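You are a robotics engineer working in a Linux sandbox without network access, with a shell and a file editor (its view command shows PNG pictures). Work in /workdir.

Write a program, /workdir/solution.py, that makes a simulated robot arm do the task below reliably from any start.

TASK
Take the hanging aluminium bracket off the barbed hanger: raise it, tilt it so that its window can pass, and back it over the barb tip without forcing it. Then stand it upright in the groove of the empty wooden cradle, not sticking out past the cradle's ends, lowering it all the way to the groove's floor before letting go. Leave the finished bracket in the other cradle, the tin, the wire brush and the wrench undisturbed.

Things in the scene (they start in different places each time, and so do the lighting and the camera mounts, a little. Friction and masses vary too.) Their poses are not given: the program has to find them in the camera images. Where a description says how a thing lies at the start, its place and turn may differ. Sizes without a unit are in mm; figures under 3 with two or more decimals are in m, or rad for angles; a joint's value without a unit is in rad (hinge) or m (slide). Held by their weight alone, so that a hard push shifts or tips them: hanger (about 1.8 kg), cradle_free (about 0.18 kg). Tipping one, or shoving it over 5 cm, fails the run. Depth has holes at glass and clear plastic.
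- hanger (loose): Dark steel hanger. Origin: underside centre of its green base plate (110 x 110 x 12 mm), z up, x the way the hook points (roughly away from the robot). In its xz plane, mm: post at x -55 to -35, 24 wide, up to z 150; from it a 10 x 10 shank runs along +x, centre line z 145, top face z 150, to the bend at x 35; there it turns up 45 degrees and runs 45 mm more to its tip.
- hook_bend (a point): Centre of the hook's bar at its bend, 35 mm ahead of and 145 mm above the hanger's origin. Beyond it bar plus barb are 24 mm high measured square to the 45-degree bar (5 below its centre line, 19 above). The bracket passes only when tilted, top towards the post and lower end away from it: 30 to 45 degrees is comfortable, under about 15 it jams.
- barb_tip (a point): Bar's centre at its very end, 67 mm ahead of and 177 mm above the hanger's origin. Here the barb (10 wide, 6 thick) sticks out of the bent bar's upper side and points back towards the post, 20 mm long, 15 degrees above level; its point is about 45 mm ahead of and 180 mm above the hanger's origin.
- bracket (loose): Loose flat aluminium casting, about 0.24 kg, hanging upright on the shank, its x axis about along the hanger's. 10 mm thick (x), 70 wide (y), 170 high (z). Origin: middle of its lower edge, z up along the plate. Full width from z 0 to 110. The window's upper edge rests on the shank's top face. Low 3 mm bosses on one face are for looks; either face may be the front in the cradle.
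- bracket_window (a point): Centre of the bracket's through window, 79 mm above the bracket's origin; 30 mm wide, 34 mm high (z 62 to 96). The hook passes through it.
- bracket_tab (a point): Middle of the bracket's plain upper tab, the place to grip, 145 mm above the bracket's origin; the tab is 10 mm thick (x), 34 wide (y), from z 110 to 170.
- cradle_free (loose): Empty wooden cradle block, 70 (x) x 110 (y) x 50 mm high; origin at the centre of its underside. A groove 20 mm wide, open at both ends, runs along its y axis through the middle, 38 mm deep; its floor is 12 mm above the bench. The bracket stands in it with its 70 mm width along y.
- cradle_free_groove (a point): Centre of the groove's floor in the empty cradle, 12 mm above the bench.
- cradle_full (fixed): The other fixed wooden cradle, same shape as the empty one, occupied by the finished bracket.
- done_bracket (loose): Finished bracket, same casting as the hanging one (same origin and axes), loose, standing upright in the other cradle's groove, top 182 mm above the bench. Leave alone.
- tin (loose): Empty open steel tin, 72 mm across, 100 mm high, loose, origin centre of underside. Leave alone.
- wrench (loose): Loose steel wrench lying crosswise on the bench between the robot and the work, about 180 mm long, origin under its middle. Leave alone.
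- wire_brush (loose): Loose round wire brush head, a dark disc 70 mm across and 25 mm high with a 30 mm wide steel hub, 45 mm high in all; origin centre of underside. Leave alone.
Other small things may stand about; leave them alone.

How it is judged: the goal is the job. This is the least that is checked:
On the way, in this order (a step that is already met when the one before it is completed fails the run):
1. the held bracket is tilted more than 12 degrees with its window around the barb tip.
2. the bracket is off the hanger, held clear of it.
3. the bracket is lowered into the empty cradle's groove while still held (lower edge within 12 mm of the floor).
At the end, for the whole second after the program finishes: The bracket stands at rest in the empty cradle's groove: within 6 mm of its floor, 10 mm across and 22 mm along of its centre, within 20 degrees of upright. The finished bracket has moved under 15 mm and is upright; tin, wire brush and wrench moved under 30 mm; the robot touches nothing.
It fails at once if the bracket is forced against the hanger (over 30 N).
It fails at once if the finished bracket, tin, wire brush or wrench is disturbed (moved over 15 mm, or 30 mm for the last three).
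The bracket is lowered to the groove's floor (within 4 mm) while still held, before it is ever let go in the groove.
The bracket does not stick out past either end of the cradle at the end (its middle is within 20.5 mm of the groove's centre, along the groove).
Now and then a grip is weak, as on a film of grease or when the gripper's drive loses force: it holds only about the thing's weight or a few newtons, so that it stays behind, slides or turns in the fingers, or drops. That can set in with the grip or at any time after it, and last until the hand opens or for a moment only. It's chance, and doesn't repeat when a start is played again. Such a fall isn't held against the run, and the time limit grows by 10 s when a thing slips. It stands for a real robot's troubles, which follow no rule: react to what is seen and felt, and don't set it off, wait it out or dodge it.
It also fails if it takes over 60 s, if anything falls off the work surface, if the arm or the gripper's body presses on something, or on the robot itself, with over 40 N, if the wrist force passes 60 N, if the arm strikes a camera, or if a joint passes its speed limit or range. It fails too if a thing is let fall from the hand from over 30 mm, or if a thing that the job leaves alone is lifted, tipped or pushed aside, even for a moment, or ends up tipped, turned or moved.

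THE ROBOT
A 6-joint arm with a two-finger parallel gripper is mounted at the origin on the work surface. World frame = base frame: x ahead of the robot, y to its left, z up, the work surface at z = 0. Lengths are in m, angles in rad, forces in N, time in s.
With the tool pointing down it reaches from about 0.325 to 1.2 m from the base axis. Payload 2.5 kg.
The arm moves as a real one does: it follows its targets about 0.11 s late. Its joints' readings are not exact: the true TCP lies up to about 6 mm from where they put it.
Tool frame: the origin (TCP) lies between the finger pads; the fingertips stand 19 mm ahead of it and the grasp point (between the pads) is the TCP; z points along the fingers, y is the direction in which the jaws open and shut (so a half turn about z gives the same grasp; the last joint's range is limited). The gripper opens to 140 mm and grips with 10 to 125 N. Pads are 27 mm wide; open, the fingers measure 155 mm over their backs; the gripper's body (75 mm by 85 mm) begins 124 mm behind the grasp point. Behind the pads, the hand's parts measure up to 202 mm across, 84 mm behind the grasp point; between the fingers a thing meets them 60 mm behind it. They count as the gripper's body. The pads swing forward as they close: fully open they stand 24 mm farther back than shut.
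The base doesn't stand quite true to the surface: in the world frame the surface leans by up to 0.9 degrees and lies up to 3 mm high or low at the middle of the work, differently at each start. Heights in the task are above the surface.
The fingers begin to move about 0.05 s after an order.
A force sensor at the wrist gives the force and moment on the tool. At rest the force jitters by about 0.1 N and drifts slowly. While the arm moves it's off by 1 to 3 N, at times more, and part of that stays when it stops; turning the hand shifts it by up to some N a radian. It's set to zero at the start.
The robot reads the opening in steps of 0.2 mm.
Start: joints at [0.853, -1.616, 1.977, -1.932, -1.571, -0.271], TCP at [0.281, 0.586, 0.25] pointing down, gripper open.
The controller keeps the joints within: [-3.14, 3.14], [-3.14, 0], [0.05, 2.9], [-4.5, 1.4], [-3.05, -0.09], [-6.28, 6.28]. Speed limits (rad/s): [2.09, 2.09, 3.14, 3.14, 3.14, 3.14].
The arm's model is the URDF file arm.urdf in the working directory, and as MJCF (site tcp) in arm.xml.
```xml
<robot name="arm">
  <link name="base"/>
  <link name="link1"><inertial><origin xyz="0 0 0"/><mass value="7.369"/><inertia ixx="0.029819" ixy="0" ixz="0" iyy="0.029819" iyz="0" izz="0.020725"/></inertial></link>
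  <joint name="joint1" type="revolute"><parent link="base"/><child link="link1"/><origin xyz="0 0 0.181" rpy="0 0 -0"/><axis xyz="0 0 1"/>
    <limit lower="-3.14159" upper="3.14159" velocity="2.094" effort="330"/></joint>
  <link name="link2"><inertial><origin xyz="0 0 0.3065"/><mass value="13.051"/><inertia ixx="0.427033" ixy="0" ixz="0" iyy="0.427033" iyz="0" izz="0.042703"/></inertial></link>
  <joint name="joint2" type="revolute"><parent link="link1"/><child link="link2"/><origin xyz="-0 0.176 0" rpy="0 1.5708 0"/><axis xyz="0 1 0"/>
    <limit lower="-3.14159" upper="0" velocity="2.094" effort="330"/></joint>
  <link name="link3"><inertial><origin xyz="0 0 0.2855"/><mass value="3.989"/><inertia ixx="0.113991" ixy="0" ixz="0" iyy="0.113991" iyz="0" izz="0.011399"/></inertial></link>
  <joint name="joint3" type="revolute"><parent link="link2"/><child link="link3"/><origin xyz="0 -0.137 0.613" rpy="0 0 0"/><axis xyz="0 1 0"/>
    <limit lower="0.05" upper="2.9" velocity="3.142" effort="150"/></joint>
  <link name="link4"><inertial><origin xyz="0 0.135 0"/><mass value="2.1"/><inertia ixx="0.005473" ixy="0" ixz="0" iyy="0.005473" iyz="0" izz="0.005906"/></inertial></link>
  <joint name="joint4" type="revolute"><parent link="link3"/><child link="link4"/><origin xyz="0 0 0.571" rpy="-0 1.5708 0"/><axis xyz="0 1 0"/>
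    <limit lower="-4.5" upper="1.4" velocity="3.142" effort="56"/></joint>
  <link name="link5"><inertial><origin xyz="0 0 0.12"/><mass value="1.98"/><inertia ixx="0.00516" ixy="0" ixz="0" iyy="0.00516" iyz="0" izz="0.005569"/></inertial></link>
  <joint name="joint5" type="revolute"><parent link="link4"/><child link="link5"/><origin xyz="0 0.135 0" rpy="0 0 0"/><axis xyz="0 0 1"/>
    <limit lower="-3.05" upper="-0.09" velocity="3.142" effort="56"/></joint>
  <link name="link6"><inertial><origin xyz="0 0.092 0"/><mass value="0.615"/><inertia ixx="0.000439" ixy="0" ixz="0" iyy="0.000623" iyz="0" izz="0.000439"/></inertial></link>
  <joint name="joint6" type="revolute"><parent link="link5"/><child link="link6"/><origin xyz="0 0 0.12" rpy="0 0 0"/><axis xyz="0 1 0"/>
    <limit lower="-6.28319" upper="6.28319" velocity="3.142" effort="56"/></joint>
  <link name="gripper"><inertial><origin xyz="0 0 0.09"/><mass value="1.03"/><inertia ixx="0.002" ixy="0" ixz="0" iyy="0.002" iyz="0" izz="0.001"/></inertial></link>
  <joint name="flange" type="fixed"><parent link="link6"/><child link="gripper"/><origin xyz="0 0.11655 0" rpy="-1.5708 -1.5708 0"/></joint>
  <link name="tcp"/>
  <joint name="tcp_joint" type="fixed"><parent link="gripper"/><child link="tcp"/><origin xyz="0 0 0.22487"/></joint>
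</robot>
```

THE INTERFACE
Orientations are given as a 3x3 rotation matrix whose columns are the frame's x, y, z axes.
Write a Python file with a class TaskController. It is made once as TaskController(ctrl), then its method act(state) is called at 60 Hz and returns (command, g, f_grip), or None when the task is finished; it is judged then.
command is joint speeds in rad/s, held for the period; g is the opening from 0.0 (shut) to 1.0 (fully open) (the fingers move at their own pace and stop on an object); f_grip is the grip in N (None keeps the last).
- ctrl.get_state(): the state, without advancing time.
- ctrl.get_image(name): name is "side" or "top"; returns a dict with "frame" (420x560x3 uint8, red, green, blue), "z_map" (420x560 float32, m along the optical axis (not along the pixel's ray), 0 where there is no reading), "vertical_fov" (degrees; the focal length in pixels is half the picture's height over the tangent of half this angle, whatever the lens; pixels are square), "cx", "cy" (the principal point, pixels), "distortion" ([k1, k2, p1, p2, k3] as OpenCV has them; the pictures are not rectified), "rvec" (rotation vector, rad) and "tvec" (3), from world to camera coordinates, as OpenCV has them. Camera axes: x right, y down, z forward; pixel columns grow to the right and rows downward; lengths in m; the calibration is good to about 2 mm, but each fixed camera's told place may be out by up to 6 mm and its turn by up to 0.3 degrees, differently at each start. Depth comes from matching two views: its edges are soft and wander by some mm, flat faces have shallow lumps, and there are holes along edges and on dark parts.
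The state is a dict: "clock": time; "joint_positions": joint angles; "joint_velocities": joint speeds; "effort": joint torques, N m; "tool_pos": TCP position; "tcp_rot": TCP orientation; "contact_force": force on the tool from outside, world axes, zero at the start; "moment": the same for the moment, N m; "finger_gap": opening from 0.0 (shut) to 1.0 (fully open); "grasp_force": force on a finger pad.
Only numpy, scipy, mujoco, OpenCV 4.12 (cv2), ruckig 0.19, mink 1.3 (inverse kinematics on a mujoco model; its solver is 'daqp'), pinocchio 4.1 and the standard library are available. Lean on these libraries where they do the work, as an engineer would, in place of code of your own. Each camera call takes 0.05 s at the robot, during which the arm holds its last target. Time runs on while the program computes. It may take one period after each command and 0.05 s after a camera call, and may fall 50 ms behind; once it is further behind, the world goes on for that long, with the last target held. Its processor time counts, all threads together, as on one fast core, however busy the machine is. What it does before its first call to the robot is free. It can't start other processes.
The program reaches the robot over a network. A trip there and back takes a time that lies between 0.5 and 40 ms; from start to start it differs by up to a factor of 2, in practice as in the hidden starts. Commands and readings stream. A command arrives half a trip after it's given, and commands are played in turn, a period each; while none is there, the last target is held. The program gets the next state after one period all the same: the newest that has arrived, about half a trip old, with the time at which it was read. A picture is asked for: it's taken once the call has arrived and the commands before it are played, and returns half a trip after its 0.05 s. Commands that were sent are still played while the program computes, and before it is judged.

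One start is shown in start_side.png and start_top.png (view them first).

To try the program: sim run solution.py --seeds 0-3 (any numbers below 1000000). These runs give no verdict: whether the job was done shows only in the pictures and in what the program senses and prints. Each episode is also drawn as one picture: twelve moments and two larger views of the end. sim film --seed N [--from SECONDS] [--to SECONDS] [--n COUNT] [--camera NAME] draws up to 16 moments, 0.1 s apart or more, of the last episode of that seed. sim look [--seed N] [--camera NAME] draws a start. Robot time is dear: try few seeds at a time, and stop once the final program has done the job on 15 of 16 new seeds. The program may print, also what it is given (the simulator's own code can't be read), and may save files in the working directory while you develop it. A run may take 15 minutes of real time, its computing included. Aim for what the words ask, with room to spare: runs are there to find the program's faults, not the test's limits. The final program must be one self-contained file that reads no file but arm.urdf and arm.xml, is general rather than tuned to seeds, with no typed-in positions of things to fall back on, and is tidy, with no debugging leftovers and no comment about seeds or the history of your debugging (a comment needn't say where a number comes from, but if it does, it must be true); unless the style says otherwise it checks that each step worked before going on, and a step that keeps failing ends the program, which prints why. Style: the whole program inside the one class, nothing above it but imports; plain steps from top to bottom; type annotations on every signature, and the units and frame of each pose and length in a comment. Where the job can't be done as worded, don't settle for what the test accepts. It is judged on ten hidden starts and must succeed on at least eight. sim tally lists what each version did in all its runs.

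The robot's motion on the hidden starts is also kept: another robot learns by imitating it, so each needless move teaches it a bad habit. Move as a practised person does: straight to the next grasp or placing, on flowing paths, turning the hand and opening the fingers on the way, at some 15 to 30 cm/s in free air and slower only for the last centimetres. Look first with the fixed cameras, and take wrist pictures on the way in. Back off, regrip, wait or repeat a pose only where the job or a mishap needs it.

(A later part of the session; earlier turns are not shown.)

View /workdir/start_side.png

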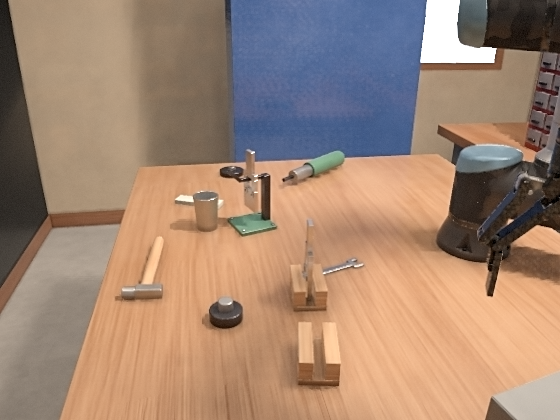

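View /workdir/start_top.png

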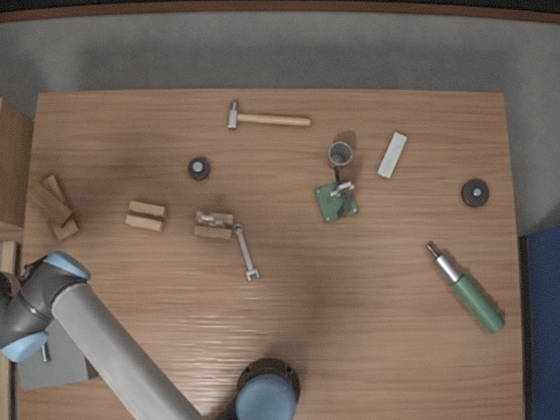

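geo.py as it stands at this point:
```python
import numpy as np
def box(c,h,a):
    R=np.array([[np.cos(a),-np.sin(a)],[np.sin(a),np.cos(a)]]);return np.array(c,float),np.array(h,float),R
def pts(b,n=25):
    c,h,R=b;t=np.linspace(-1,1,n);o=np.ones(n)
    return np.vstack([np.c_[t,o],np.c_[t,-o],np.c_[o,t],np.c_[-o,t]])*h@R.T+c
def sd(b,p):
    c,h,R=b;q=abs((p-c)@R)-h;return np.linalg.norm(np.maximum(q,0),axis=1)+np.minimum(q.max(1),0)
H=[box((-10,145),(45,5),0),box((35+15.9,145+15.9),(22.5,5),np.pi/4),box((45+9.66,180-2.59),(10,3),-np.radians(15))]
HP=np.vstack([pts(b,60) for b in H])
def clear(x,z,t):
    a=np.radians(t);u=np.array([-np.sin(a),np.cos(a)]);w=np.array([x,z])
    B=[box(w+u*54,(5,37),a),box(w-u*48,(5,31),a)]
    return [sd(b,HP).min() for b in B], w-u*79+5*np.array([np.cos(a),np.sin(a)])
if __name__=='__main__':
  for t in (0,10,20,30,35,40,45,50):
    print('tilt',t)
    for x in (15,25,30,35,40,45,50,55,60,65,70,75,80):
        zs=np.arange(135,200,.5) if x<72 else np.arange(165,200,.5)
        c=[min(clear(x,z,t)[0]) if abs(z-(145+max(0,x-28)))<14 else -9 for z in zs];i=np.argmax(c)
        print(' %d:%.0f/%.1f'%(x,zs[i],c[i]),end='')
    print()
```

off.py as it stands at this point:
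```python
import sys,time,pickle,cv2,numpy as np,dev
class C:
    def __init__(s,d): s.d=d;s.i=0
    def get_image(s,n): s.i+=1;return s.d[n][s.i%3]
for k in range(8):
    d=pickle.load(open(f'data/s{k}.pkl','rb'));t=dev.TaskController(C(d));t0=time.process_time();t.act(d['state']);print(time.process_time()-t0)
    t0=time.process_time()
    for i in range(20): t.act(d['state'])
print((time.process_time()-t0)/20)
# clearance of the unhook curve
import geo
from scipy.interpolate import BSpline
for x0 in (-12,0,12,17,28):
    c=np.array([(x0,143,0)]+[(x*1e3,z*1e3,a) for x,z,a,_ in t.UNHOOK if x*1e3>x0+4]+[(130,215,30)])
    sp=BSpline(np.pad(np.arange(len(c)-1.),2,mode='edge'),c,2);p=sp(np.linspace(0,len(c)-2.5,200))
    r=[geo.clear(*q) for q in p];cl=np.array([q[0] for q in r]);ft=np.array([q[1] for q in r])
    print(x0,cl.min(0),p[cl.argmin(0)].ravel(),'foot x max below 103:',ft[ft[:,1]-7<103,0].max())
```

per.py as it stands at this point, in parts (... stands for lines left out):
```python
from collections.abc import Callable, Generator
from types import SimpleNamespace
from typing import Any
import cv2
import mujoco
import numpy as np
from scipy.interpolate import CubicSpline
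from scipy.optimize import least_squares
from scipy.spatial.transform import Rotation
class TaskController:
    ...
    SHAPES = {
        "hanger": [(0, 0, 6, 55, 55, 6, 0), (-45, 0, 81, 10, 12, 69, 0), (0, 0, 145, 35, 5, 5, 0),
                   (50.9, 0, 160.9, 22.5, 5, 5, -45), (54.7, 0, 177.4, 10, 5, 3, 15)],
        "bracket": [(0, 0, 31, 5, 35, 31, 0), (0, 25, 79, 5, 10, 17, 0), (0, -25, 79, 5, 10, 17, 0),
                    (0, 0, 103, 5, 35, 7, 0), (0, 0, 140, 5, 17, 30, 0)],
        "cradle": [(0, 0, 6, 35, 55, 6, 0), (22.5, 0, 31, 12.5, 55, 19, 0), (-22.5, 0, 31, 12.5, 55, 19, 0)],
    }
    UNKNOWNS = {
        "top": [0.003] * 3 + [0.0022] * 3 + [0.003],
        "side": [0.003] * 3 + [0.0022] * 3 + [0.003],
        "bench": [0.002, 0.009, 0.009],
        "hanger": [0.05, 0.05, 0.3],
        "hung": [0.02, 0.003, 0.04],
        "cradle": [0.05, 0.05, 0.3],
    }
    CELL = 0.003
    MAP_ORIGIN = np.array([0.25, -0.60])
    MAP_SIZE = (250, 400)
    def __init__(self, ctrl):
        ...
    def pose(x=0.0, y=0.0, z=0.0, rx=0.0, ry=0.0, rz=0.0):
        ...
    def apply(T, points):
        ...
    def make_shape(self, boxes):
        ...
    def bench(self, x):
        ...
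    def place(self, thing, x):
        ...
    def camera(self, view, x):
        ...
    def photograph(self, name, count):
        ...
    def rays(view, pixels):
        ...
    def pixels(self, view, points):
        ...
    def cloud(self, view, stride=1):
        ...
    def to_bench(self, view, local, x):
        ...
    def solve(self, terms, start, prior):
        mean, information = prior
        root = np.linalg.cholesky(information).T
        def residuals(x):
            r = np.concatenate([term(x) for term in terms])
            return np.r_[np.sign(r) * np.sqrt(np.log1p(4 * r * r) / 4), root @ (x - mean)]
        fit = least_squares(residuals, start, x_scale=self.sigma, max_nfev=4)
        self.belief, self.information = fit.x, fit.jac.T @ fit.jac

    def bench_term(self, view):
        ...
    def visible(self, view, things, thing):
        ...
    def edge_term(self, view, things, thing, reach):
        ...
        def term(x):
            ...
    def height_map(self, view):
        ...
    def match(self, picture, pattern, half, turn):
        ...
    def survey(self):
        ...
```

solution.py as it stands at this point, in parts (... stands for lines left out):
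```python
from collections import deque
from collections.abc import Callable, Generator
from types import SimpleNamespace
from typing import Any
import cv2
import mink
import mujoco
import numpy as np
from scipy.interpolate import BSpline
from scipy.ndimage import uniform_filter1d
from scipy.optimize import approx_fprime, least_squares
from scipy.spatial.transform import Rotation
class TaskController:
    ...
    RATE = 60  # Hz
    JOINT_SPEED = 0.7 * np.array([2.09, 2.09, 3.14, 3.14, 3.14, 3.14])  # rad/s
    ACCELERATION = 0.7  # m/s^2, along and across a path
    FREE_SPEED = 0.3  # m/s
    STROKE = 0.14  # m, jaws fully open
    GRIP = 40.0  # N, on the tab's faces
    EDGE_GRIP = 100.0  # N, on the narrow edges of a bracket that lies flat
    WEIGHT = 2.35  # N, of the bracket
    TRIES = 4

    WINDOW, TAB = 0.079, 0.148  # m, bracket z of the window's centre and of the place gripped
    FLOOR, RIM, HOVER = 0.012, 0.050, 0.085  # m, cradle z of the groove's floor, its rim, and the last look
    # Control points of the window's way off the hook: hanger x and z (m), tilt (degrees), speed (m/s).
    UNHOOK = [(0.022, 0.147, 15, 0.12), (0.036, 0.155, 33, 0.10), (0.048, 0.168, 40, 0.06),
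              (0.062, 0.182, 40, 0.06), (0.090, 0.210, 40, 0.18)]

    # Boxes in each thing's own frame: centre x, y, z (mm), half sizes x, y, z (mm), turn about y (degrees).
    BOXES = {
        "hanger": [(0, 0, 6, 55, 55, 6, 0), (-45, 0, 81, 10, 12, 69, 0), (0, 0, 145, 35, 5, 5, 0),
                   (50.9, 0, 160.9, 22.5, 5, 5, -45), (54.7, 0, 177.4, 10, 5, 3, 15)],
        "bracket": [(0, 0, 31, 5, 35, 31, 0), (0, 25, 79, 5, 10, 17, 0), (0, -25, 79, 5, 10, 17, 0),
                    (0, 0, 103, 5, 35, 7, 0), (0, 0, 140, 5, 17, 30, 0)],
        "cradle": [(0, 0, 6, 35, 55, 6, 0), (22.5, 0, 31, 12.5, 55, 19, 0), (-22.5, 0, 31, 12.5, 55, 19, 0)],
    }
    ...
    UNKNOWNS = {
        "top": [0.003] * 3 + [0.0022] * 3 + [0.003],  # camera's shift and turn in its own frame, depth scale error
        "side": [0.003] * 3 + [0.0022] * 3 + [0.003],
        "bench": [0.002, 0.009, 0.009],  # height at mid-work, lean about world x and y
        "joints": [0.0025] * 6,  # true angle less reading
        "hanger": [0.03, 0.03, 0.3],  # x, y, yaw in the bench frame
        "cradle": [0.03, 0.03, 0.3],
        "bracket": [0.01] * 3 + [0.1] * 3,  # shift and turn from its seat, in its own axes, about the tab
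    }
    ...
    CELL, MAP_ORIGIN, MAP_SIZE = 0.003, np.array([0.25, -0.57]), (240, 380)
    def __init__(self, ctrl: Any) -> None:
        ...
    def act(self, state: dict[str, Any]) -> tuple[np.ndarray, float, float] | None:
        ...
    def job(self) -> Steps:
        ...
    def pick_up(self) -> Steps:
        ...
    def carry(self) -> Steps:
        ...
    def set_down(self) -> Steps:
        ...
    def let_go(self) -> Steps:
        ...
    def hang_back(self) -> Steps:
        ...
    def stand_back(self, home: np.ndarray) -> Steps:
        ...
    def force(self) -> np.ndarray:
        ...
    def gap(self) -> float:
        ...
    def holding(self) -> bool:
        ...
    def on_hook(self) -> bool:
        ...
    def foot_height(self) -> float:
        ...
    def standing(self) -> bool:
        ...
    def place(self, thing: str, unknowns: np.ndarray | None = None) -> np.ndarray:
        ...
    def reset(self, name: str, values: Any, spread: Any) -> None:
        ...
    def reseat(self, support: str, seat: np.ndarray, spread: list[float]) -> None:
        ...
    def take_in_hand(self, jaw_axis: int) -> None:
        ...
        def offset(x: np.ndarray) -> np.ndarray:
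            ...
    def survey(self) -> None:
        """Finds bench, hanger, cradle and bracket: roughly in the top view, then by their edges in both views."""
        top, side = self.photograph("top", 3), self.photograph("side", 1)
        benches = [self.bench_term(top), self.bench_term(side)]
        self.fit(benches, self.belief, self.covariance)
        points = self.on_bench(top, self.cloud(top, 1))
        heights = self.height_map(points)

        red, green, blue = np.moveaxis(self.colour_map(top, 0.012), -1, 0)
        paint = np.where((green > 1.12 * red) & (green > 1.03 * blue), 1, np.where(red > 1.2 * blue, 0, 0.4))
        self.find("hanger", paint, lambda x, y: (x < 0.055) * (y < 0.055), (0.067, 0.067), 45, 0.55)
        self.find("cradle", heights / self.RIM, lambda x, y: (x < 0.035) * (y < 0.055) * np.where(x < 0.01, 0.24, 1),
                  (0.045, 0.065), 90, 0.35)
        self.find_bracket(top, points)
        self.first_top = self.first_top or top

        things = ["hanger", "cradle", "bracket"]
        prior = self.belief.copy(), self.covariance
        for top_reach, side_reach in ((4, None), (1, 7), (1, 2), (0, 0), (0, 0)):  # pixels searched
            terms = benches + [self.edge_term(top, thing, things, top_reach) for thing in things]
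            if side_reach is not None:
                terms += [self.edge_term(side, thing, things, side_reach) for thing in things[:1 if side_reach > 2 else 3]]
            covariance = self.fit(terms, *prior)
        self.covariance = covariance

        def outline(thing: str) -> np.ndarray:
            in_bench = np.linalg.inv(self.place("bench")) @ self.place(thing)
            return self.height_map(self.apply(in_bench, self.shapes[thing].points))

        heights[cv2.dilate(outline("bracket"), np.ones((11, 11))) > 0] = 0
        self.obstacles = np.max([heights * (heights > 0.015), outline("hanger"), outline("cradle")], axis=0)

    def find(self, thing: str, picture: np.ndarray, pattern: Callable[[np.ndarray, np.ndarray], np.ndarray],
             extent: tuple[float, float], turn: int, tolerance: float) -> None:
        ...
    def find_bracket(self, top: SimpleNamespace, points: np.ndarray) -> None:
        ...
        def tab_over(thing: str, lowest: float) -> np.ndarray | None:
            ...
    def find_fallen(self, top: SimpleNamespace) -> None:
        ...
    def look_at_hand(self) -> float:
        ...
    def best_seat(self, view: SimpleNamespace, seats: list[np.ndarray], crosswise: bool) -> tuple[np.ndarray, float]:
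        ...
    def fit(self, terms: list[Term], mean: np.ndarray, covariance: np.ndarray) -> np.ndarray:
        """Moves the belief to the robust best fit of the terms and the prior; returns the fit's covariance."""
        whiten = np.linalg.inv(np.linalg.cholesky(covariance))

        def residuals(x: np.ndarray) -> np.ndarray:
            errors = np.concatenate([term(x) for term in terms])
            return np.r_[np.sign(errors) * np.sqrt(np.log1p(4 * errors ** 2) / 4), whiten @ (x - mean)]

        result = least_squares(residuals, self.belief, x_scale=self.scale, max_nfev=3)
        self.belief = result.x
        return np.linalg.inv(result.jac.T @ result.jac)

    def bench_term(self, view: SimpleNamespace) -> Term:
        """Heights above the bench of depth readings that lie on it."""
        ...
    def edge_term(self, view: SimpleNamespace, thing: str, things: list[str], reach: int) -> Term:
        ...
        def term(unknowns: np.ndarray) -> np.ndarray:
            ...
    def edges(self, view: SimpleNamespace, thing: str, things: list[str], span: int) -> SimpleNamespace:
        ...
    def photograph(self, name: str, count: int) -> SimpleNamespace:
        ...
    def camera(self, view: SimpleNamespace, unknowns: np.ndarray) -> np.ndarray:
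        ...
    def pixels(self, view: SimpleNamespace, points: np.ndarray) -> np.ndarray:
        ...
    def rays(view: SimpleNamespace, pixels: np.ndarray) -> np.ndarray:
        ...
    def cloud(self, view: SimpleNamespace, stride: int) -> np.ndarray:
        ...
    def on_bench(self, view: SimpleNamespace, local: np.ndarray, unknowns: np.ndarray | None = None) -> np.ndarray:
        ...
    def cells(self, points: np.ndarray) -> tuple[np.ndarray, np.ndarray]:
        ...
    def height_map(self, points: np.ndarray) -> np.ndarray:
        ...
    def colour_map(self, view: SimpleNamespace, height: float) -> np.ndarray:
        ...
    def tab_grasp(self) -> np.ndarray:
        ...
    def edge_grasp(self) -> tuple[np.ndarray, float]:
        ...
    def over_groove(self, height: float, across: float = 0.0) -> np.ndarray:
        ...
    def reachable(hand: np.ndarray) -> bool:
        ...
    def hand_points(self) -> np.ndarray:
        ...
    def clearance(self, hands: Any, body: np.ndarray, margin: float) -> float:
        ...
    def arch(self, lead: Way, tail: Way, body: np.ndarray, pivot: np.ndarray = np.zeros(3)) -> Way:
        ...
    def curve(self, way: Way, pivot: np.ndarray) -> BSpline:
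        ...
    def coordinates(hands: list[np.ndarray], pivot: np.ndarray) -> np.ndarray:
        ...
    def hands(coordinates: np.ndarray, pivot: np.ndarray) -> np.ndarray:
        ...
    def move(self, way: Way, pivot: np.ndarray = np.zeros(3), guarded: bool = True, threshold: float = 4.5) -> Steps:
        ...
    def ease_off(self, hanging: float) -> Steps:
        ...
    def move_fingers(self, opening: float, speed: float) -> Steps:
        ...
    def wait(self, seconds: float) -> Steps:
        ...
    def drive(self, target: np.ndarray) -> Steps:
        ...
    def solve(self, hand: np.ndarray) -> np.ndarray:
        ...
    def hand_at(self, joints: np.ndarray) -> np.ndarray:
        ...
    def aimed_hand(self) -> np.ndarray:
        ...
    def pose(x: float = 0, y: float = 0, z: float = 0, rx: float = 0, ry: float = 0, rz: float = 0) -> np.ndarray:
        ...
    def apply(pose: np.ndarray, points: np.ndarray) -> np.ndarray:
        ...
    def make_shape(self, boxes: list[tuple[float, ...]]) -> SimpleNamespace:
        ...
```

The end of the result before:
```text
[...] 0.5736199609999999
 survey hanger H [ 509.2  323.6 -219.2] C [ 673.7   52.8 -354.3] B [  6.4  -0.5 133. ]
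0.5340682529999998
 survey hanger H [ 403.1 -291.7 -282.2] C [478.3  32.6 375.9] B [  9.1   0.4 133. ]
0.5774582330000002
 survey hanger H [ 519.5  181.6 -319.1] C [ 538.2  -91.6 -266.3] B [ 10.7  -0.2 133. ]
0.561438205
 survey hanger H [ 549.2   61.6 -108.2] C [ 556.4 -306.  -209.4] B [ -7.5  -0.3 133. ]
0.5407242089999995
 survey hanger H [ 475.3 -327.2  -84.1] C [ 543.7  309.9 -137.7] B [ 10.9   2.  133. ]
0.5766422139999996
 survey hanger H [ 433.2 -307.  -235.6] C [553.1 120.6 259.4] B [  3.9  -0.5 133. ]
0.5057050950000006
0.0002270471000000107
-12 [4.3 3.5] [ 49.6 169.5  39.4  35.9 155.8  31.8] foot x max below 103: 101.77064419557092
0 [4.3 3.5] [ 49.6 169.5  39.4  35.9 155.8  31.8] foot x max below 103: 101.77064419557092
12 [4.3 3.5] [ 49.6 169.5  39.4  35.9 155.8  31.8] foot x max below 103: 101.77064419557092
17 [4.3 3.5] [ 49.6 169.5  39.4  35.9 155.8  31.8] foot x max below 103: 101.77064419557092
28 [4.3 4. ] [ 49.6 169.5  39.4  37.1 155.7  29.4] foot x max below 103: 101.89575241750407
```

```bash
cd /workdir; cat > geo2.py <<'E'
import geo,numpy as np
from scipy.interpolate import BSpline
def ev(U,x0=0):
    c=np.array([(x0,143,0)]+U+[(130,215,30)])
    sp=BSpline(np.pad(np.arange(len(c)-1.),2,mode='edge'),c,2);p=sp(np.linspace(0,len(c)-2.5,150))
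    cl=np.array([geo.clear(*q)[0] for q in p]);a=np.radians(p[:,2])
    f=p[:,:2]+79*np.c_[np.sin(a),-np.cos(a)];n=np.c_[np.cos(a),np.sin(a)]
    F=np.vstack([f+k*n for k in(-5,0,5)])
    print(U,cl.min(0).round(1),p[cl.argmin(0)].round(0).ravel(),'foot x under 101: %.0f'%F[F[:,1]<101,0].max())
ev([(22,147,15),(36,155,33),(48,168,40),(62,182,40),(90,210,40)])
ev([(22,147,12),(35,152,24),(47,167,36),(62,183,42),(90,210,40)])
ev([(22,147,10),(35,153,20),(46,166,34),(61,182,42),(90,210,40)])
ev([(22,147,10),(35,153,20),(45,166,32),(58,179,42),(90,210,40)])
ev([(22,147,12),(34,152,22),(45,165,36),(60,181,42),(90,210,40)])
E
python geo2.py
cat > conv.py <<'E'
import sys,time,pickle,cv2,numpy as np,re,types
np.set_printoptions(precision=1,suppress=True,linewidth=200)
src=open('solution.py').read()
class C:
    def __init__(s,d): s.d=d;s.i=0
    def get_image(s,n): s.i+=1;return s.d[n][s.i%3]
def run(st,nf):
    g={};exec(re.sub(r'in \(\(4, None\).*\):','in '+st+':',src).replace('max_nfev=3','max_nfev=%d'%nf),g);o=[];t0=time.process_time()
    for k in range(8):
        d=pickle.load(open(f'data/s{k}.pkl','rb'));t=g['TaskController'](C(d));t.survey();o.append(t.belief[23:30]*1e3)
    return np.array(o),(time.process_time()-t0)/8
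ref,_=run('[(4,None),(2,None),(1,None),(1,7),(1,2)]+[(0,0)]*8',8);print(ref)
for st,nf in (('[(4,None),(1,7),(1,2),(0,0),(0,0)]',3),('[(4,None),(1,7),(1,2),(0,0),(0,0)]',6),('[(4,None),(2,None),(1,None),(1,7),(1,2),(0,0)]',4),('[(4,None),(2,None),(1,7),(1,2),(0,0),(0,0)]',5)):
    o,t=run(st,nf);print(st,nf,'%.2f'%t,abs(o-ref).max(0),abs(o-ref).mean(0))
E
OMP_NUM_THREADS=1 OPENBLAS_NUM_THREADS=1 python conv.py
```

```text
[(22, 147, 15), (36, 155, 33), (48, 168, 40), (62, 182, 40), (90, 210, 40)] [4.3 3.5] [ 50. 169.  39.  36. 156.  32.] foot x under 101: 93
[(22, 147, 12), (35, 152, 24), (47, 167, 36), (62, 183, 42), (90, 210, 40)] [3.9 3.9] [ 49. 169.  36.  38. 156.  27.] foot x under 101: 92
[(22, 147, 10), (35, 153, 20), (46, 166, 34), (61, 182, 42), (90, 210, 40)] [3.8 2.9] [ 48. 168.  35.  38. 157.  24.] foot x under 101: 91
[(22, 147, 10), (35, 153, 20), (45, 166, 32), (58, 179, 42), (90, 210, 40)] [4.3 2.6] [ 48. 168.  34.  38. 157.  24.] foot x under 101: 91
[(22, 147, 12), (34, 152, 22), (45, 165, 36), (60, 181, 42), (90, 210, 40)] [4.2 3.4] [ 49. 169.  37.  37. 156.  26.] foot x under 101: 92
[[ 463.5 -198.  -388.8  681.   -24.2  185.8    1.3]
 [ 530.3   52.2  111.   575.6  255.4   21.1    1.6]
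 [ 508.6  322.  -191.3  673.7   51.7 -354.5   -2.4]
 [ 403.4 -291.9 -279.8  478.3   32.3  376.     4.3]
 [ 519.5  181.3 -314.1  538.3  -91.4 -266.6   -1.2]
 [ 549.2   61.4 -106.9  556.5 -306.1 -209.3    6. ]
 [ 475.4 -327.   -88.8  543.8  309.9 -135.8    1. ]
 [ 435.  -308.1 -236.2  553.6  120.4  257.9    0.8]]
[(4,None),(1,7),(1,2),(0,0),(0,0)] 3 0.52 [ 1.7  1.7 27.9  0.5  1.1  1.9  7.4] [0.4 0.5 5.7 0.1 0.2 0.6 1.6]
[(4,None),(1,7),(1,2),(0,0),(0,0)] 6 0.80 [0.8 0.7 5.2 0.3 0.4 1.4 0.6] [0.2 0.3 1.9 0.1 0.2 0.8 0.1]
[(4,None),(2,None),(1,None),(1,7),(1,2),(0,0)] 4 0.65 [0.8 0.8 6.9 0.3 0.4 2.  0.3] [0.2 0.2 2.4 0.1 0.2 0.9 0.2]
[(4,None),(2,None),(1,7),(1,2),(0,0),(0,0)] 5 0.75 [0.5 0.4 4.9 0.1 0.4 2.  0.2] [0.1 0.1 1.5 0.1 0.1 0.8 0.1]
```

```bash
cd /workdir; python - <<'E'
s=open('solution.py').read()
s=s.replace("((4, None), (1, 7), (1, 2), (0, 0), (0, 0))","((4, None), (2, None), (1, 7), (1, 2), (0, 0), (0, 0))").replace("max_nfev=3","max_nfev=4")
s=s.replace("(0.022, 0.147, 15, 0.12), (0.036, 0.155, 33, 0.10), (0.048, 0.168, 40, 0.06)","(0.022, 0.147, 14, 0.12), (0.036, 0.153, 29, 0.10), (0.048, 0.168, 39, 0.06)").replace("(0.062, 0.182, 40, 0.06)","(0.062, 0.182, 41, 0.06)")
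open('solution.py','w').write(s)
E
sim run dev.py --seeds 0-3
```

```text
seed 0: ran (15.07 s, 0.64 s of it while the program computed)
  peaks (forces smoothed over 0.04 s; joint_speed as a share of its limit): {'wrist_N': 4.82, 'joint_speed': 0.37}
  printed:
     survey hanger H [ 463.9 -197.9 -385.6] C [681.1 -23.9 184.8] B [ -6.7   0.1 133. ]
     look hanger [ -6.9   0.2 142.6] -> [ -5.6   0.1 142.6] slide 0.0 F [-0.  -0.1 -2.8] grasp 40
     look cradle [-0.4  0.2 84.8] -> [-0.4  0.4 84.4] slide 0.0 F [-0.5  0.3 -3. ] grasp 40
     ease True [-0.1  0.1 12.1] [-0.8  0.4  0.1] 0.23s
     seat 0 0.58
    13.7 s: the bracket stands in the cradle.
      data/d_14424283169.pkl
seed 1: ran (15.83 s, 0.57 s of it while the program computed)
  peaks (forces smoothed over 0.04 s; joint_speed as a share of its limit): {'wrist_N': 4.89, 'joint_speed': 0.37}
  printed:
     survey hanger H [529.8  52.  111.5] C [575.2 255.3  20.5] B [ -5.    0.1 133. ]
     seat 3 0.52
     look hanger [ -5.2   0.2 142.6] -> [ -7.6  -0.9 137.2] slide 0.006000000000000003 F [ 0.2  0.2 -2.2] grasp 39
    Weak grip (carrying 2.1 N, slid 6 mm): gripping again.
     seat 2 0.56
     look hanger [ -5.2   0.2 142.6] -> [ -7.4  -0.  142.4] slide 0.0 F [ 0.6  0.3 -2.3] grasp 39
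     look cradle [-0.4 -0.1 84.8] -> [-1.2 -0.1 84.9] slide 0.0 F [ 0.4  0.6 -2.5] grasp 39
     ease True [-0.1  0.1 12.1] [0.  0.8 0.6] 0.30s
     seat 0 0.55
    14.5 s: the bracket stands in the cradle.
      data/d_14425844031.pkl
seed 2: ran (13.02 s, 0.54 s of it while the program computed)
  peaks (forces smoothed over 0.04 s; joint_speed as a share of its limit): {'wrist_N': 4.34, 'joint_speed': 0.33}
  printed:
     survey hanger H [ 508.6  322.6 -196.9] C [ 673.2   52.  -355.7] B [  7.3   0.  133. ]
     look hanger [  7.3   0.1 142.7] -> [ 10.1   0.2 142.5] slide 0.0 F [ 0.4 -0.3 -2.7] grasp 40
     look cradle [-0.5 -0.1 84.7] -> [ 0.7  0.7 84.8] slide 0.0 F [ 0.  -0.3 -2.9] grasp 40
     ease True [-0.1  0.1 12. ] [-0.1  0.2  0.2] 0.30s
     seat 0 0.52
    11.7 s: the bracket stands in the cradle.
      data/d_14422460120.pkl
seed 3: ran (15.17 s, 0.56 s of it while the program computed)
  peaks (forces smoothed over 0.04 s; joint_speed as a share of its limit): {'wrist_N': 4.57, 'joint_speed': 0.43}
  printed:
     survey hanger H [ 403.3 -291.9 -281.9] C [478.5  32.4 374.3] B [  8.7   0.1 133. ]
     seat 2 0.64
     look hanger [  8.7   0.3 142.6] -> [  8.7   0.3 142.6] slide 0.0 F [-0.1  0.  -3.2] grasp 39
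     look cradle [-0.4  0.3 84.9] -> [ 0.2  0.9 84.4] slide 0.0 F [-0.2 -0.2 -3.4] grasp 39
     ease True [-0.2  0.1 12.8] [-0.4 -0.3 -0.3] 0.33s
     seat 0 0.49
    13.8 s: the bracket stands in the cradle.
      data/d_14423252897.pkl
seed 0 drawn, picture: /workdir/pics/film_15_0.png
seed 1 drawn, picture: /workdir/pics/film_15_1.png
seed 2 drawn, picture: /workdir/pics/film_15_2.png
seed 3 drawn, picture: /workdir/pics/film_15_3.png
4 run
```

```bash
cd /workdir; cat > show.py <<'E'
import sys,pickle,cv2,numpy as np,solution
t=solution.TaskController(None);rows=[]
for f in sys.argv[1:]:
    log,pics=pickle.load(open(f,'rb'));row=[]
    for tag,v,pre,post in pics[2:]:
        t.__dict__.update(post or pre);th=['bracket']+['fingers']*(t.support=='fingers')
        at=np.vstack([t.edges(v,x,th+['hanger','cradle'],1).at for x in th]);m=(at.min(0)+at.max(0))/2;k=3.6
        M=np.array([[k,0,160-k*m[0]],[0,k,240-k*m[1]]]);I=cv2.warpAffine(v.colour[...,::-1].astype(np.uint8),M,(320,480),flags=cv2.INTER_CUBIC)
        for p in at: cv2.circle(I,tuple(np.int32((M@[*p,1])*16)),12,(0,0,255),-1,cv2.LINE_AA,4)
        cv2.putText(I,'%s %.1f'%(tag,pre['state']['clock']),(4,16),0,.55,(255,255,255),2);row.append(I)
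    rows+=row
rows+=[rows[0]*0]*(-len(rows)%6)
cv2.imwrite('a.png',np.vstack([np.hstack(rows[i:i+6]) for i in range(0,len(rows),6)]))
E
cat > tr.py <<'E'
import sys,pickle,numpy as np
np.set_printoptions(precision=1,suppress=True,linewidth=200)
log,pics=pickle.load(open(sys.argv[1],'rb'));a,b,n=map(float,sys.argv[2:5])
for i,(tag,s,q,g) in enumerate(log):
    if a<=s['clock']<=b and i%n==0: print(tag,'%.2f'%s['clock'],s['tool_pos']*1e3,'tilt %.0f'%np.degrees(np.arccos(-s['tcp_rot'][2,2])),s['contact_force'],'g %.1f %.1f %.1f'%(g*1e3,s['finger_gap']*140,s['grasp_force']))
E
python show.py data/d_14425844031.pkl data/d_14424283169.pkl data/d_14422460120.pkl data/d_14423252897.pkl; python tr.py data/d_14425844031.pkl 4.3 8 3
```

View /workdir/a.png

```text
pick_up 4.33 [527.9  51.6 201.8] tilt 1 [-4.6  0.4  4.8] g 2.6 9.1 30.7
pick_up 4.38 [527.9  51.6 201.8] tilt 1 [-0.4  1.1  1.7] g 0.0 8.8 39.8
pick_up 4.43 [527.9  51.6 201.8] tilt 1 [-0.2  0.8  1.5] g 0.0 8.8 39.8
pick_up 4.48 [527.9  51.6 201.8] tilt 1 [-0.2  0.8  1.5] g 0.0 8.8 39.8
pick_up 4.53 [527.9  51.6 201.8] tilt 1 [-0.2  0.9  1.4] g 0.0 8.8 39.8
pick_up 4.58 [527.8  51.6 201.8] tilt 1 [0.1 0.7 0.6] g 0.0 8.8 39.7
pick_up 4.63 [527.7  51.6 202. ] tilt 1 [ 0.4  0.8 -3. ] g 0.0 8.8 39.3
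pick_up 4.68 [527.5  51.7 202.8] tilt 1 [ 0.2  0.5 -3.5] g 0.0 8.8 39.3
pick_up 4.73 [527.4  51.7 204.7] tilt 1 [ 0.5  0.6 -2.6] g 0.0 8.8 39.3
pick_up 4.78 [527.5  51.7 207.3] tilt 1 [ 0.4  0.3 -2.3] g 0.0 8.8 39.3
pick_up 4.83 [527.6  51.6 209.5] tilt 1 [ 0.4  0.5 -1.4] g 0.0 8.8 39.4
pick_up 4.88 [527.7  51.6 210.8] tilt 1 [ 0.5  0.2 -1.7] g 0.0 8.8 39.4
pick_up 4.93 [527.7  51.6 211.3] tilt 1 [ 0.1  0.4 -2.1] g 0.0 8.8 39.3
pick_up 5.03 [527.6  51.6 211.5] tilt 1 [ 0.3  0.3 -2.3] g 0.0 8.8 39.3
pick_up 5.08 [527.6  51.6 211.5] tilt 1 [ 0.2  0.5 -2.3] g 0.0 8.8 39.3
pick_up 5.13 [527.6  51.7 211.4] tilt 1 [ 0.5  0.4 -2.1] g 0.0 8.8 39.3
pick_up 5.18 [527.6  51.6 211. ] tilt 1 [ 0.3  0.5 -1.6] g 0.0 8.8 39.4
pick_up 5.23 [527.7  51.6 210.2] tilt 1 [ 0.5  1.1 -2. ] g 0.0 8.8 39.4
pick_up 5.28 [527.6  51.6 209. ] tilt 1 [ 0.2  0.4 -2.5] g 0.0 8.8 39.3
pick_up 5.33 [527.6  51.7 207.6] tilt 1 [-0.   0.5 -2.2] g 0.0 8.8 39.3
pick_up 5.38 [527.6  51.7 206.1] tilt 1 [ 0.2  0.3 -2.5] g 0.0 8.8 39.3
pick_up 5.43 [527.6  51.6 204.6] tilt 1 [ 0.4  0.2 -2.6] g 0.0 8.8 39.3
pick_up 5.48 [527.6  51.7 203.2] tilt 1 [ 0.3  0.7 -2.5] g 0.0 8.8 39.3
pick_up 5.53 [527.5  51.7 202.2] tilt 1 [ 0.6  0.6 -2.4] g 4.8 8.8 39.3
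pick_up 5.58 [527.6  51.7 201.8] tilt 1 [-0.6  1.1  3.5] g 11.9 8.8 39.9
pick_up 5.63 [527.7  51.6 201.8] tilt 1 [ 0.3  0.6 -0.8] g 19.0 9.5 21.3
pick_up 5.68 [527.7  51.6 201.7] tilt 1 [0.1 0.5 0. ] g 26.1 15.5 0.0
pick_up 5.73 [527.7  51.6 201.7] tilt 1 [0.1 0.6 0.2] g 33.2 22.6 0.0
pick_up 5.78 [527.7  51.6 201.7] tilt 1 [0.2 0.5 0.1] g 38.0 29.8 0.0
pick_up 5.83 [527.8  51.6 201.7] tilt 1 [0.1 0.4 0.2] g 38.0 36.9 0.0
pick_up 5.88 [527.8  51.6 201.7] tilt 1 [0.1 0.5 0.1] g 38.0 38.0 0.0
pick_up 5.93 [527.8  51.6 201.7] tilt 1 [0.2 0.4 0.1] g 38.0 38.0 0.0
pick_up 5.98 [527.8  51.6 201.7] tilt 1 [0.  0.5 0.2] g 38.0 38.0 0.0
pick_up 6.03 [527.8  51.6 201.7] tilt 1 [0.  0.4 0.2] g 38.0 38.0 0.0
pick_up 6.08 [527.8  51.6 201.7] tilt 1 [0.1 0.4 0.2] g 34.7 38.0 0.0
pick_up 6.13 [527.8  51.6 201.7] tilt 1 [0.2 0.6 0.1] g 29.7 36.9 0.0
pick_up 6.18 [527.8  51.6 201.7] tilt 1 [0.1 0.5 0.2] g 24.7 32.1 0.0
pick_up 6.23 [527.8  51.6 201.7] tilt 1 [ 0.2  0.5 -0. ] g 19.7 27.1 0.0
pick_up 6.28 [527.8  51.6 201.7] tilt 1 [0.1 0.5 0. ] g 15.4 22.2 0.0
pick_up 6.33 [527.8  51.6 201.7] tilt 1 [-0.   0.7  0.1] g 11.6 17.4 0.0
pick_up 6.38 [527.8  51.6 201.7] tilt 1 [0.  0.6 0.1] g 7.7 13.5 0.0
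pick_up 6.43 [527.8  51.6 201.7] tilt 1 [0.3 1.3 2.5] g 3.9 9.8 8.4
pick_up 6.48 [527.9  51.6 201.8] tilt 1 [-0.   0.7  1.6] g 0.0 8.8 39.9
pick_up 6.53 [527.8  51.6 201.8] tilt 1 [-0.1  0.8  1.7] g 0.0 8.8 39.9
pick_up 6.58 [527.8  51.6 201.8] tilt 1 [-0.   0.7  1.8] g 0.0 8.8 39.9
pick_up 6.63 [527.8  51.6 201.8] tilt 1 [0.  0.8 1.7] g 0.0 8.8 39.9
pick_up 6.68 [527.8  51.6 201.8] tilt 1 [-0.   0.6  1.3] g 0.0 8.8 39.8
pick_up 6.73 [527.8  51.6 201.9] tilt 1 [ 0.4  0.1 -2.2] g 0.0 8.8 39.4
pick_up 6.78 [527.5  51.7 202.4] tilt 1 [-0.   0.6 -3.2] g 0.0 8.8 39.4
pick_up 6.83 [527.4  51.7 204. ] tilt 1 [ 0.   0.9 -3.8] g 0.0 8.8 39.4
pick_up 6.88 [527.4  51.7 206.4] tilt 1 [ 0.5  0.6 -2.7] g 0.0 8.8 39.4
pick_up 6.93 [527.6  51.7 208.8] tilt 1 [ 0.   0.7 -1.8] g 0.0 8.8 39.4
pick_up 6.98 [527.7  51.6 210.4] tilt 1 [ 0.5  0.5 -1.7] g 0.0 8.8 39.4
pick_up 7.03 [527.7  51.6 211.2] tilt 1 [ 0.7  0.4 -2.1] g 0.0 8.8 39.4
carry 7.08 [527.7  51.6 211.4] tilt 1 [ 0.5  0.3 -2.2] g 0.0 8.8 39.4
carry 7.18 [527.6  51.7 211.5] tilt 1 [ 0.2  0.2 -2.5] g 0.0 8.8 39.4
carry 7.23 [527.6  51.7 211.5] tilt 1 [ 0.5  0.2 -2.5] g 0.0 8.8 39.4
carry 7.28 [527.7  51.7 211.5] tilt 1 [ 0.6  0.1 -2.6] g 0.0 8.8 39.4
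carry 7.33 [528.   51.7 211.6] tilt 0 [ 0.4  0.4 -2.3] g 0.0 8.8 39.4
carry 7.38 [528.6  51.7 211.7] tilt 0 [ 0.5  0.2 -2.3] g 0.0 8.8 39.4
carry 7.43 [529.3  51.8 211.9] tilt 1 [ 0.7  0.6 -2.2] g 0.0 8.8 39.4
carry 7.48 [530.4  51.9 212.2] tilt 2 [ 0.6  0.6 -1.9] g 0.0 8.8 39.4
carry 7.53 [531.4  52.  212.5] tilt 4 [ 0.2  0.3 -2.5] g 0.0 8.8 39.4
carry 7.58 [532.4  52.2 212.8] tilt 5 [ 0.1  0.5 -2.2] g 0.0 8.8 39.4
carry 7.63 [533.4  52.3 213.1] tilt 7 [ 0.2  0.3 -2.2] g 0.0 8.8 39.4
carry 7.68 [534.4  52.4 213.3] tilt 8 [ 0.2 -0.3 -1.8] g 0.0 8.8 39.4
carry 7.73 [535.3  52.5 213.4] tilt 10 [-0.   0.2 -1.4] g 0.0 8.8 39.4
carry 7.78 [536.1  52.6 213.6] tilt 11 [-0.  -0.2 -1.6] g 0.0 8.8 39.4
carry 7.83 [536.8  52.6 213.7] tilt 13 [-0.5  0.9 -1.7] g 0.0 8.8 39.4
carry 7.88 [537.4  52.7 213.8] tilt 14 [ 0.3  0.5 -2.3] g 0.0 8.8 39.4
carry 7.93 [537.9  52.8 213.8] tilt 16 [ 0.1  0.  -1.7] g 0.0 8.8 39.4
carry 7.98 [538.2  52.8 213.8] tilt 17 [ 0.1  0.4 -1.5] g 0.0 8.8 39.4
```

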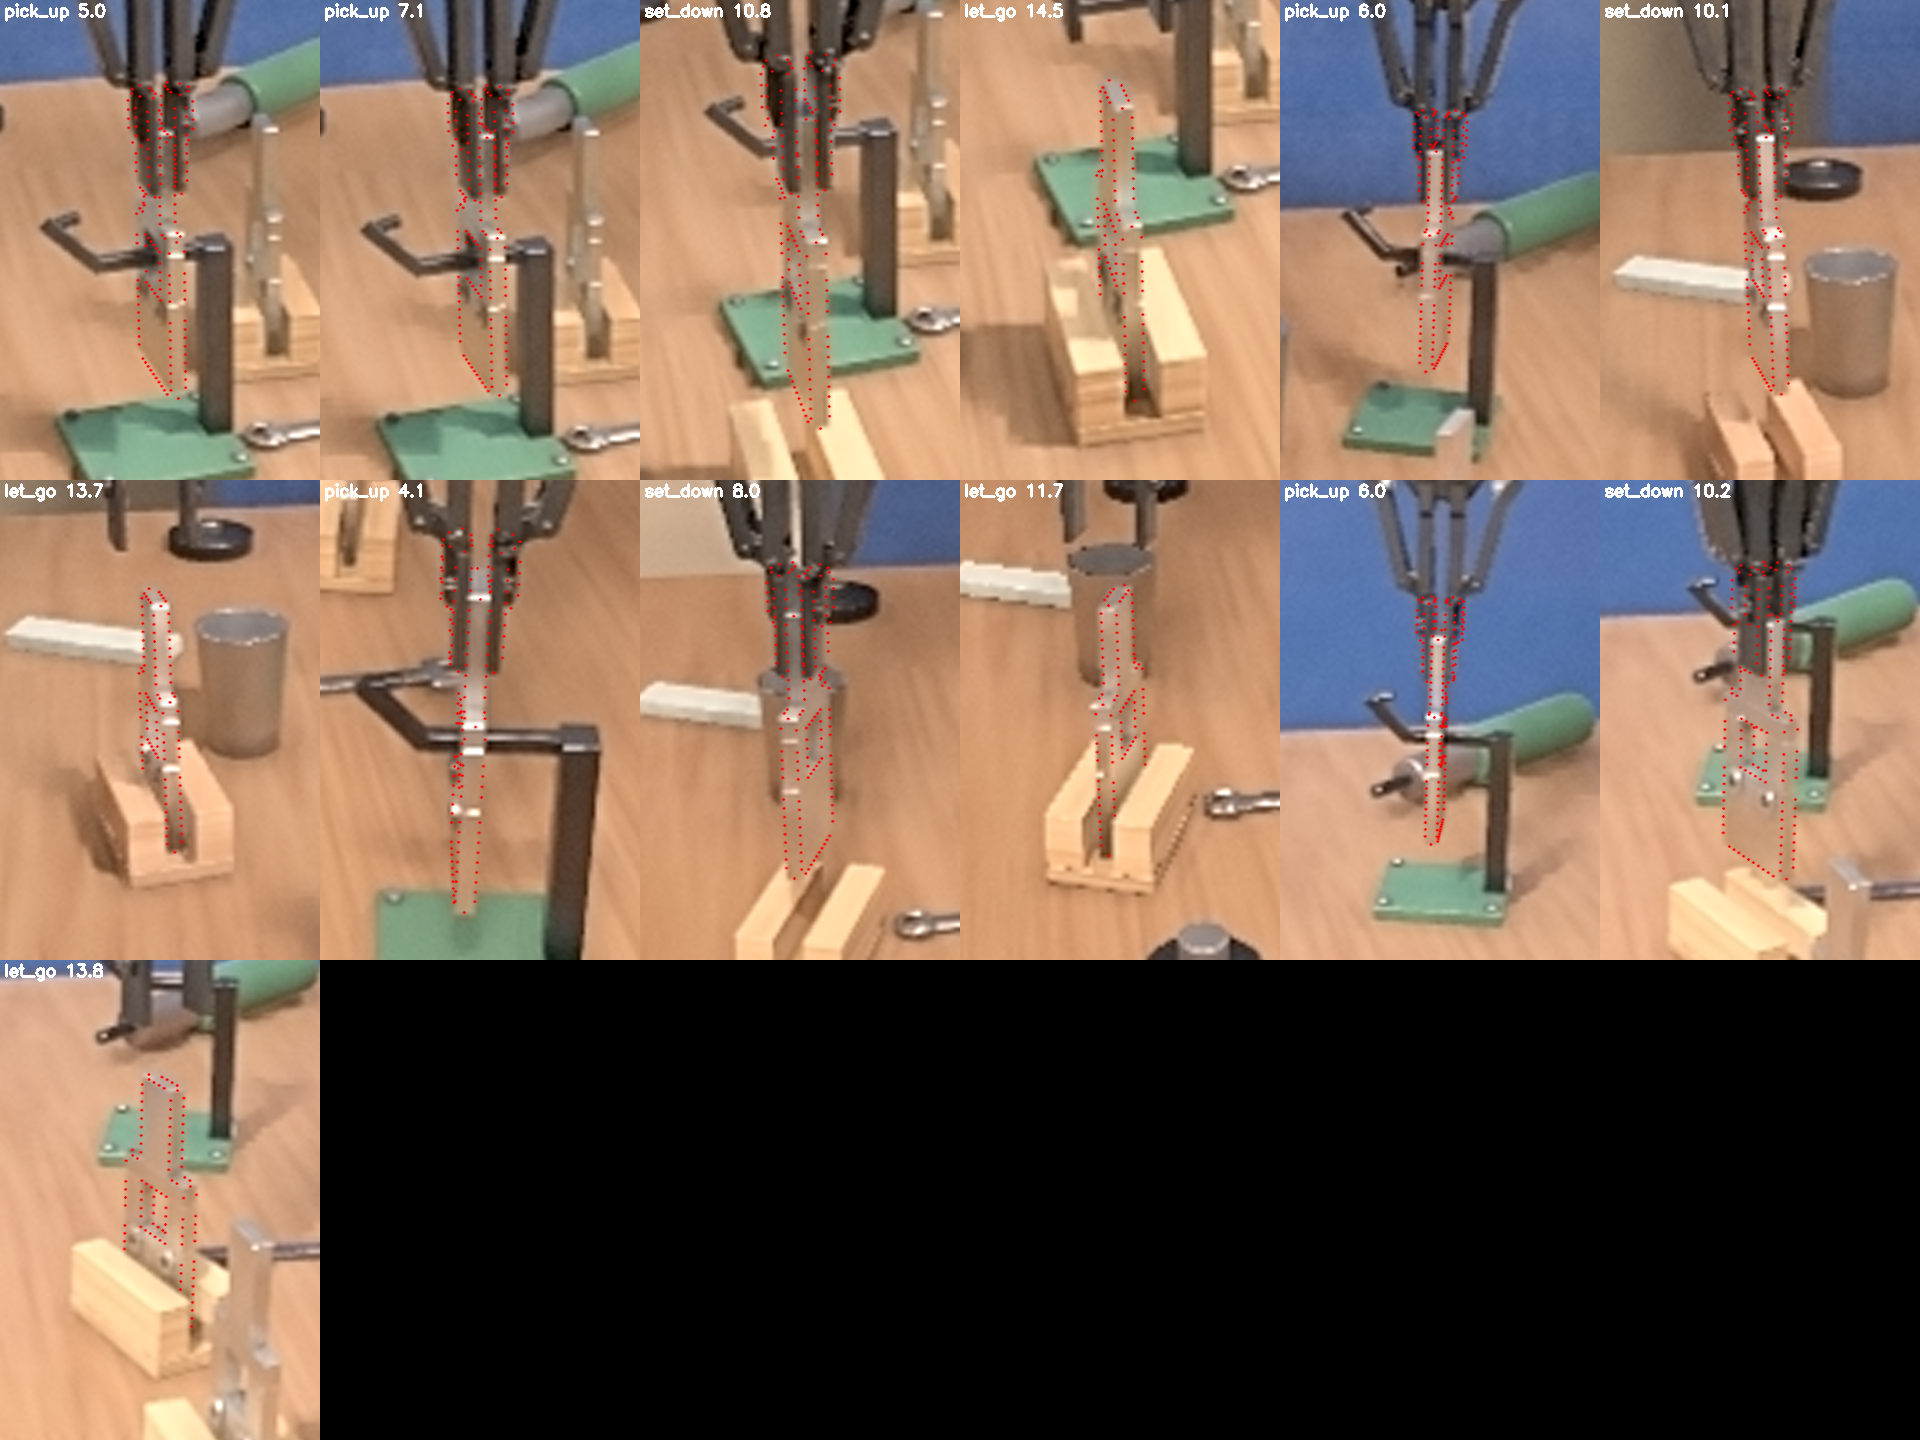

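```bash
cd /workdir; cat > v6.py <<'E'
import sys,pickle,cv2,numpy as np,solution,glob
np.set_printoptions(precision=0,suppress=True,linewidth=220)
t=solution.TaskController(None);th=['hanger','cradle','bracket','fingers']
for f in sorted(glob.glob('data/d_*')):
    log,pics=pickle.load(open(f,'rb'))
    for tag,v,pre,post in pics[2:]:
        if pre['support']!='fingers':continue
        t.__dict__.update(pre);t.belief=t.belief.copy();t.covariance=t.covariance.copy();slot=t.slot['joints'];t.covariance[slot, slot] += 0.0008 ** 2 * np.eye(6)
        P=lambda:np.r_[t.pixels(v,t.place('fingers')[None,:3,3])[0]]
        a=P();prior=t.belief.copy(),t.covariance
        for r in(5,1): t.fit([t.edge_term(v,'fingers',th,r)],*prior)
        b=P();seat=t.seat;R=[]
        for s in np.arange(-10,31,2):
            t.seat=seat@t.pose(z=-s/1e3);e=t.edges(v,'bracket',th,1);w=e.weight*(abs(e.tangents[:,2])<.5)
            R.append([e.contrast[:,4]@w/w.sum(),e.contrast[:,1:8].max(1)@w/w.sum()])
        t.__dict__.update(post);c=P()
        print(f[-8:],tag,'finger px move x10',(b-a)*10,'final',(c-a)*10);print(np.array(R).T*100)
print(np.arange(-10,31,2)*1.)
E
python v6.py
```

```text
0120.pkl pick_up finger px move x10 [-15.   6.] final [-15.   5.]
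[[45. 46. 43. 48. 53. 57. 59. 53. 50. 50. 50. 53. 55. 57. 51. 48. 47. 42. 40. 39. 37.]
 [55. 58. 59. 65. 69. 70. 69. 63. 59. 58. 58. 61. 61. 61. 61. 58. 53. 51. 49. 49. 48.]]
0120.pkl set_down finger px move x10 [-10.  -1.] final [-10.  -1.]
[[20. 24. 25. 36. 42. 47. 49. 35. 36. 34. 34. 35. 34. 32. 38. 33. 28. 24. 22. 23. 24.]
 [31. 34. 43. 49. 54. 57. 56. 59. 52. 47. 44. 45. 46. 48. 48. 45. 42. 37. 35. 33. 33.]]
2897.pkl pick_up finger px move x10 [  2. -19.] final [  2. -16.]
[[42. 47. 53. 57. 59. 59. 64. 60. 52. 50. 52. 52. 50. 47. 46. 39. 37. 38. 36. 34. 33.]
 [63. 67. 71. 71. 72. 73. 75. 74. 70. 65. 63. 61. 60. 58. 55. 55. 50. 48. 46. 44. 42.]]
2897.pkl set_down finger px move x10 [ 8. -4.] final [ 4. -2.]
[[24. 21. 20. 23. 29. 44. 45. 38. 34. 35. 35. 38. 36. 32. 33. 31. 30. 32. 31. 22. 27.]
 [32. 32. 29. 34. 48. 55. 55. 55. 49. 45. 45. 47. 47. 45. 44. 46. 45. 40. 39. 38. 35.]]
3169.pkl pick_up finger px move x10 [-8. -3.] final [-6. -1.]
[[41. 42. 41. 40. 38. 43. 46. 41. 40. 38. 36. 36. 33. 34. 31. 29. 29. 28. 28. 31. 28.]
 [52. 53. 54. 56. 58. 58. 57. 56. 51. 46. 47. 47. 46. 46. 44. 40. 37. 37. 37. 37. 37.]]
3169.pkl set_down finger px move x10 [1. 7.] final [0. 3.]
[[37. 38. 43. 46. 52. 57. 55. 45. 41. 39. 40. 40. 42. 45. 44. 44. 40. 37. 36. 33. 29.]
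 [49. 54. 61. 67. 67. 65. 65. 64. 56. 57. 56. 55. 56. 57. 59. 55. 54. 50. 49. 47. 45.]]
4031.pkl pick_up finger px move x10 [22.  3.] final [17.  3.]
[[21. 29. 28. 34. 34. 31. 50. 52. 52. 48. 38. 36. 37. 40. 37. 35. 34. 37. 39. 39. 36.]
 [31. 35. 42. 45. 51. 61. 65. 65. 59. 57. 58. 57. 53. 50. 52. 51. 49. 48. 49. 48. 46.]]
4031.pkl pick_up finger px move x10 [22.  3.] final [15.  3.]
[[23. 31. 27. 33. 34. 36. 56. 52. 49. 44. 34. 39. 43. 41. 36. 37. 36. 42. 41. 36. 32.]
 [33. 38. 45. 49. 56. 64. 66. 65. 58. 57. 59. 57. 52. 52. 54. 50. 50. 49. 49. 47. 44.]]
4031.pkl set_down finger px move x10 [ 2. -4.] final [ 2. -3.]
[[41. 45. 46. 43. 52. 50. 43. 37. 38. 36. 34. 33. 31. 29. 30. 34. 34. 34. 35. 32. 30.]
 [54. 55. 55. 58. 60. 60. 59. 53. 49. 46. 45. 43. 46. 45. 44. 46. 47. 47. 47. 47. 44.]]
[-10.  -8.  -6.  -4.  -2.   0.   2.   4.   6.   8.  10.  12.  14.  16.  18.  20.  22.  24.  26.  28.  30.]
```

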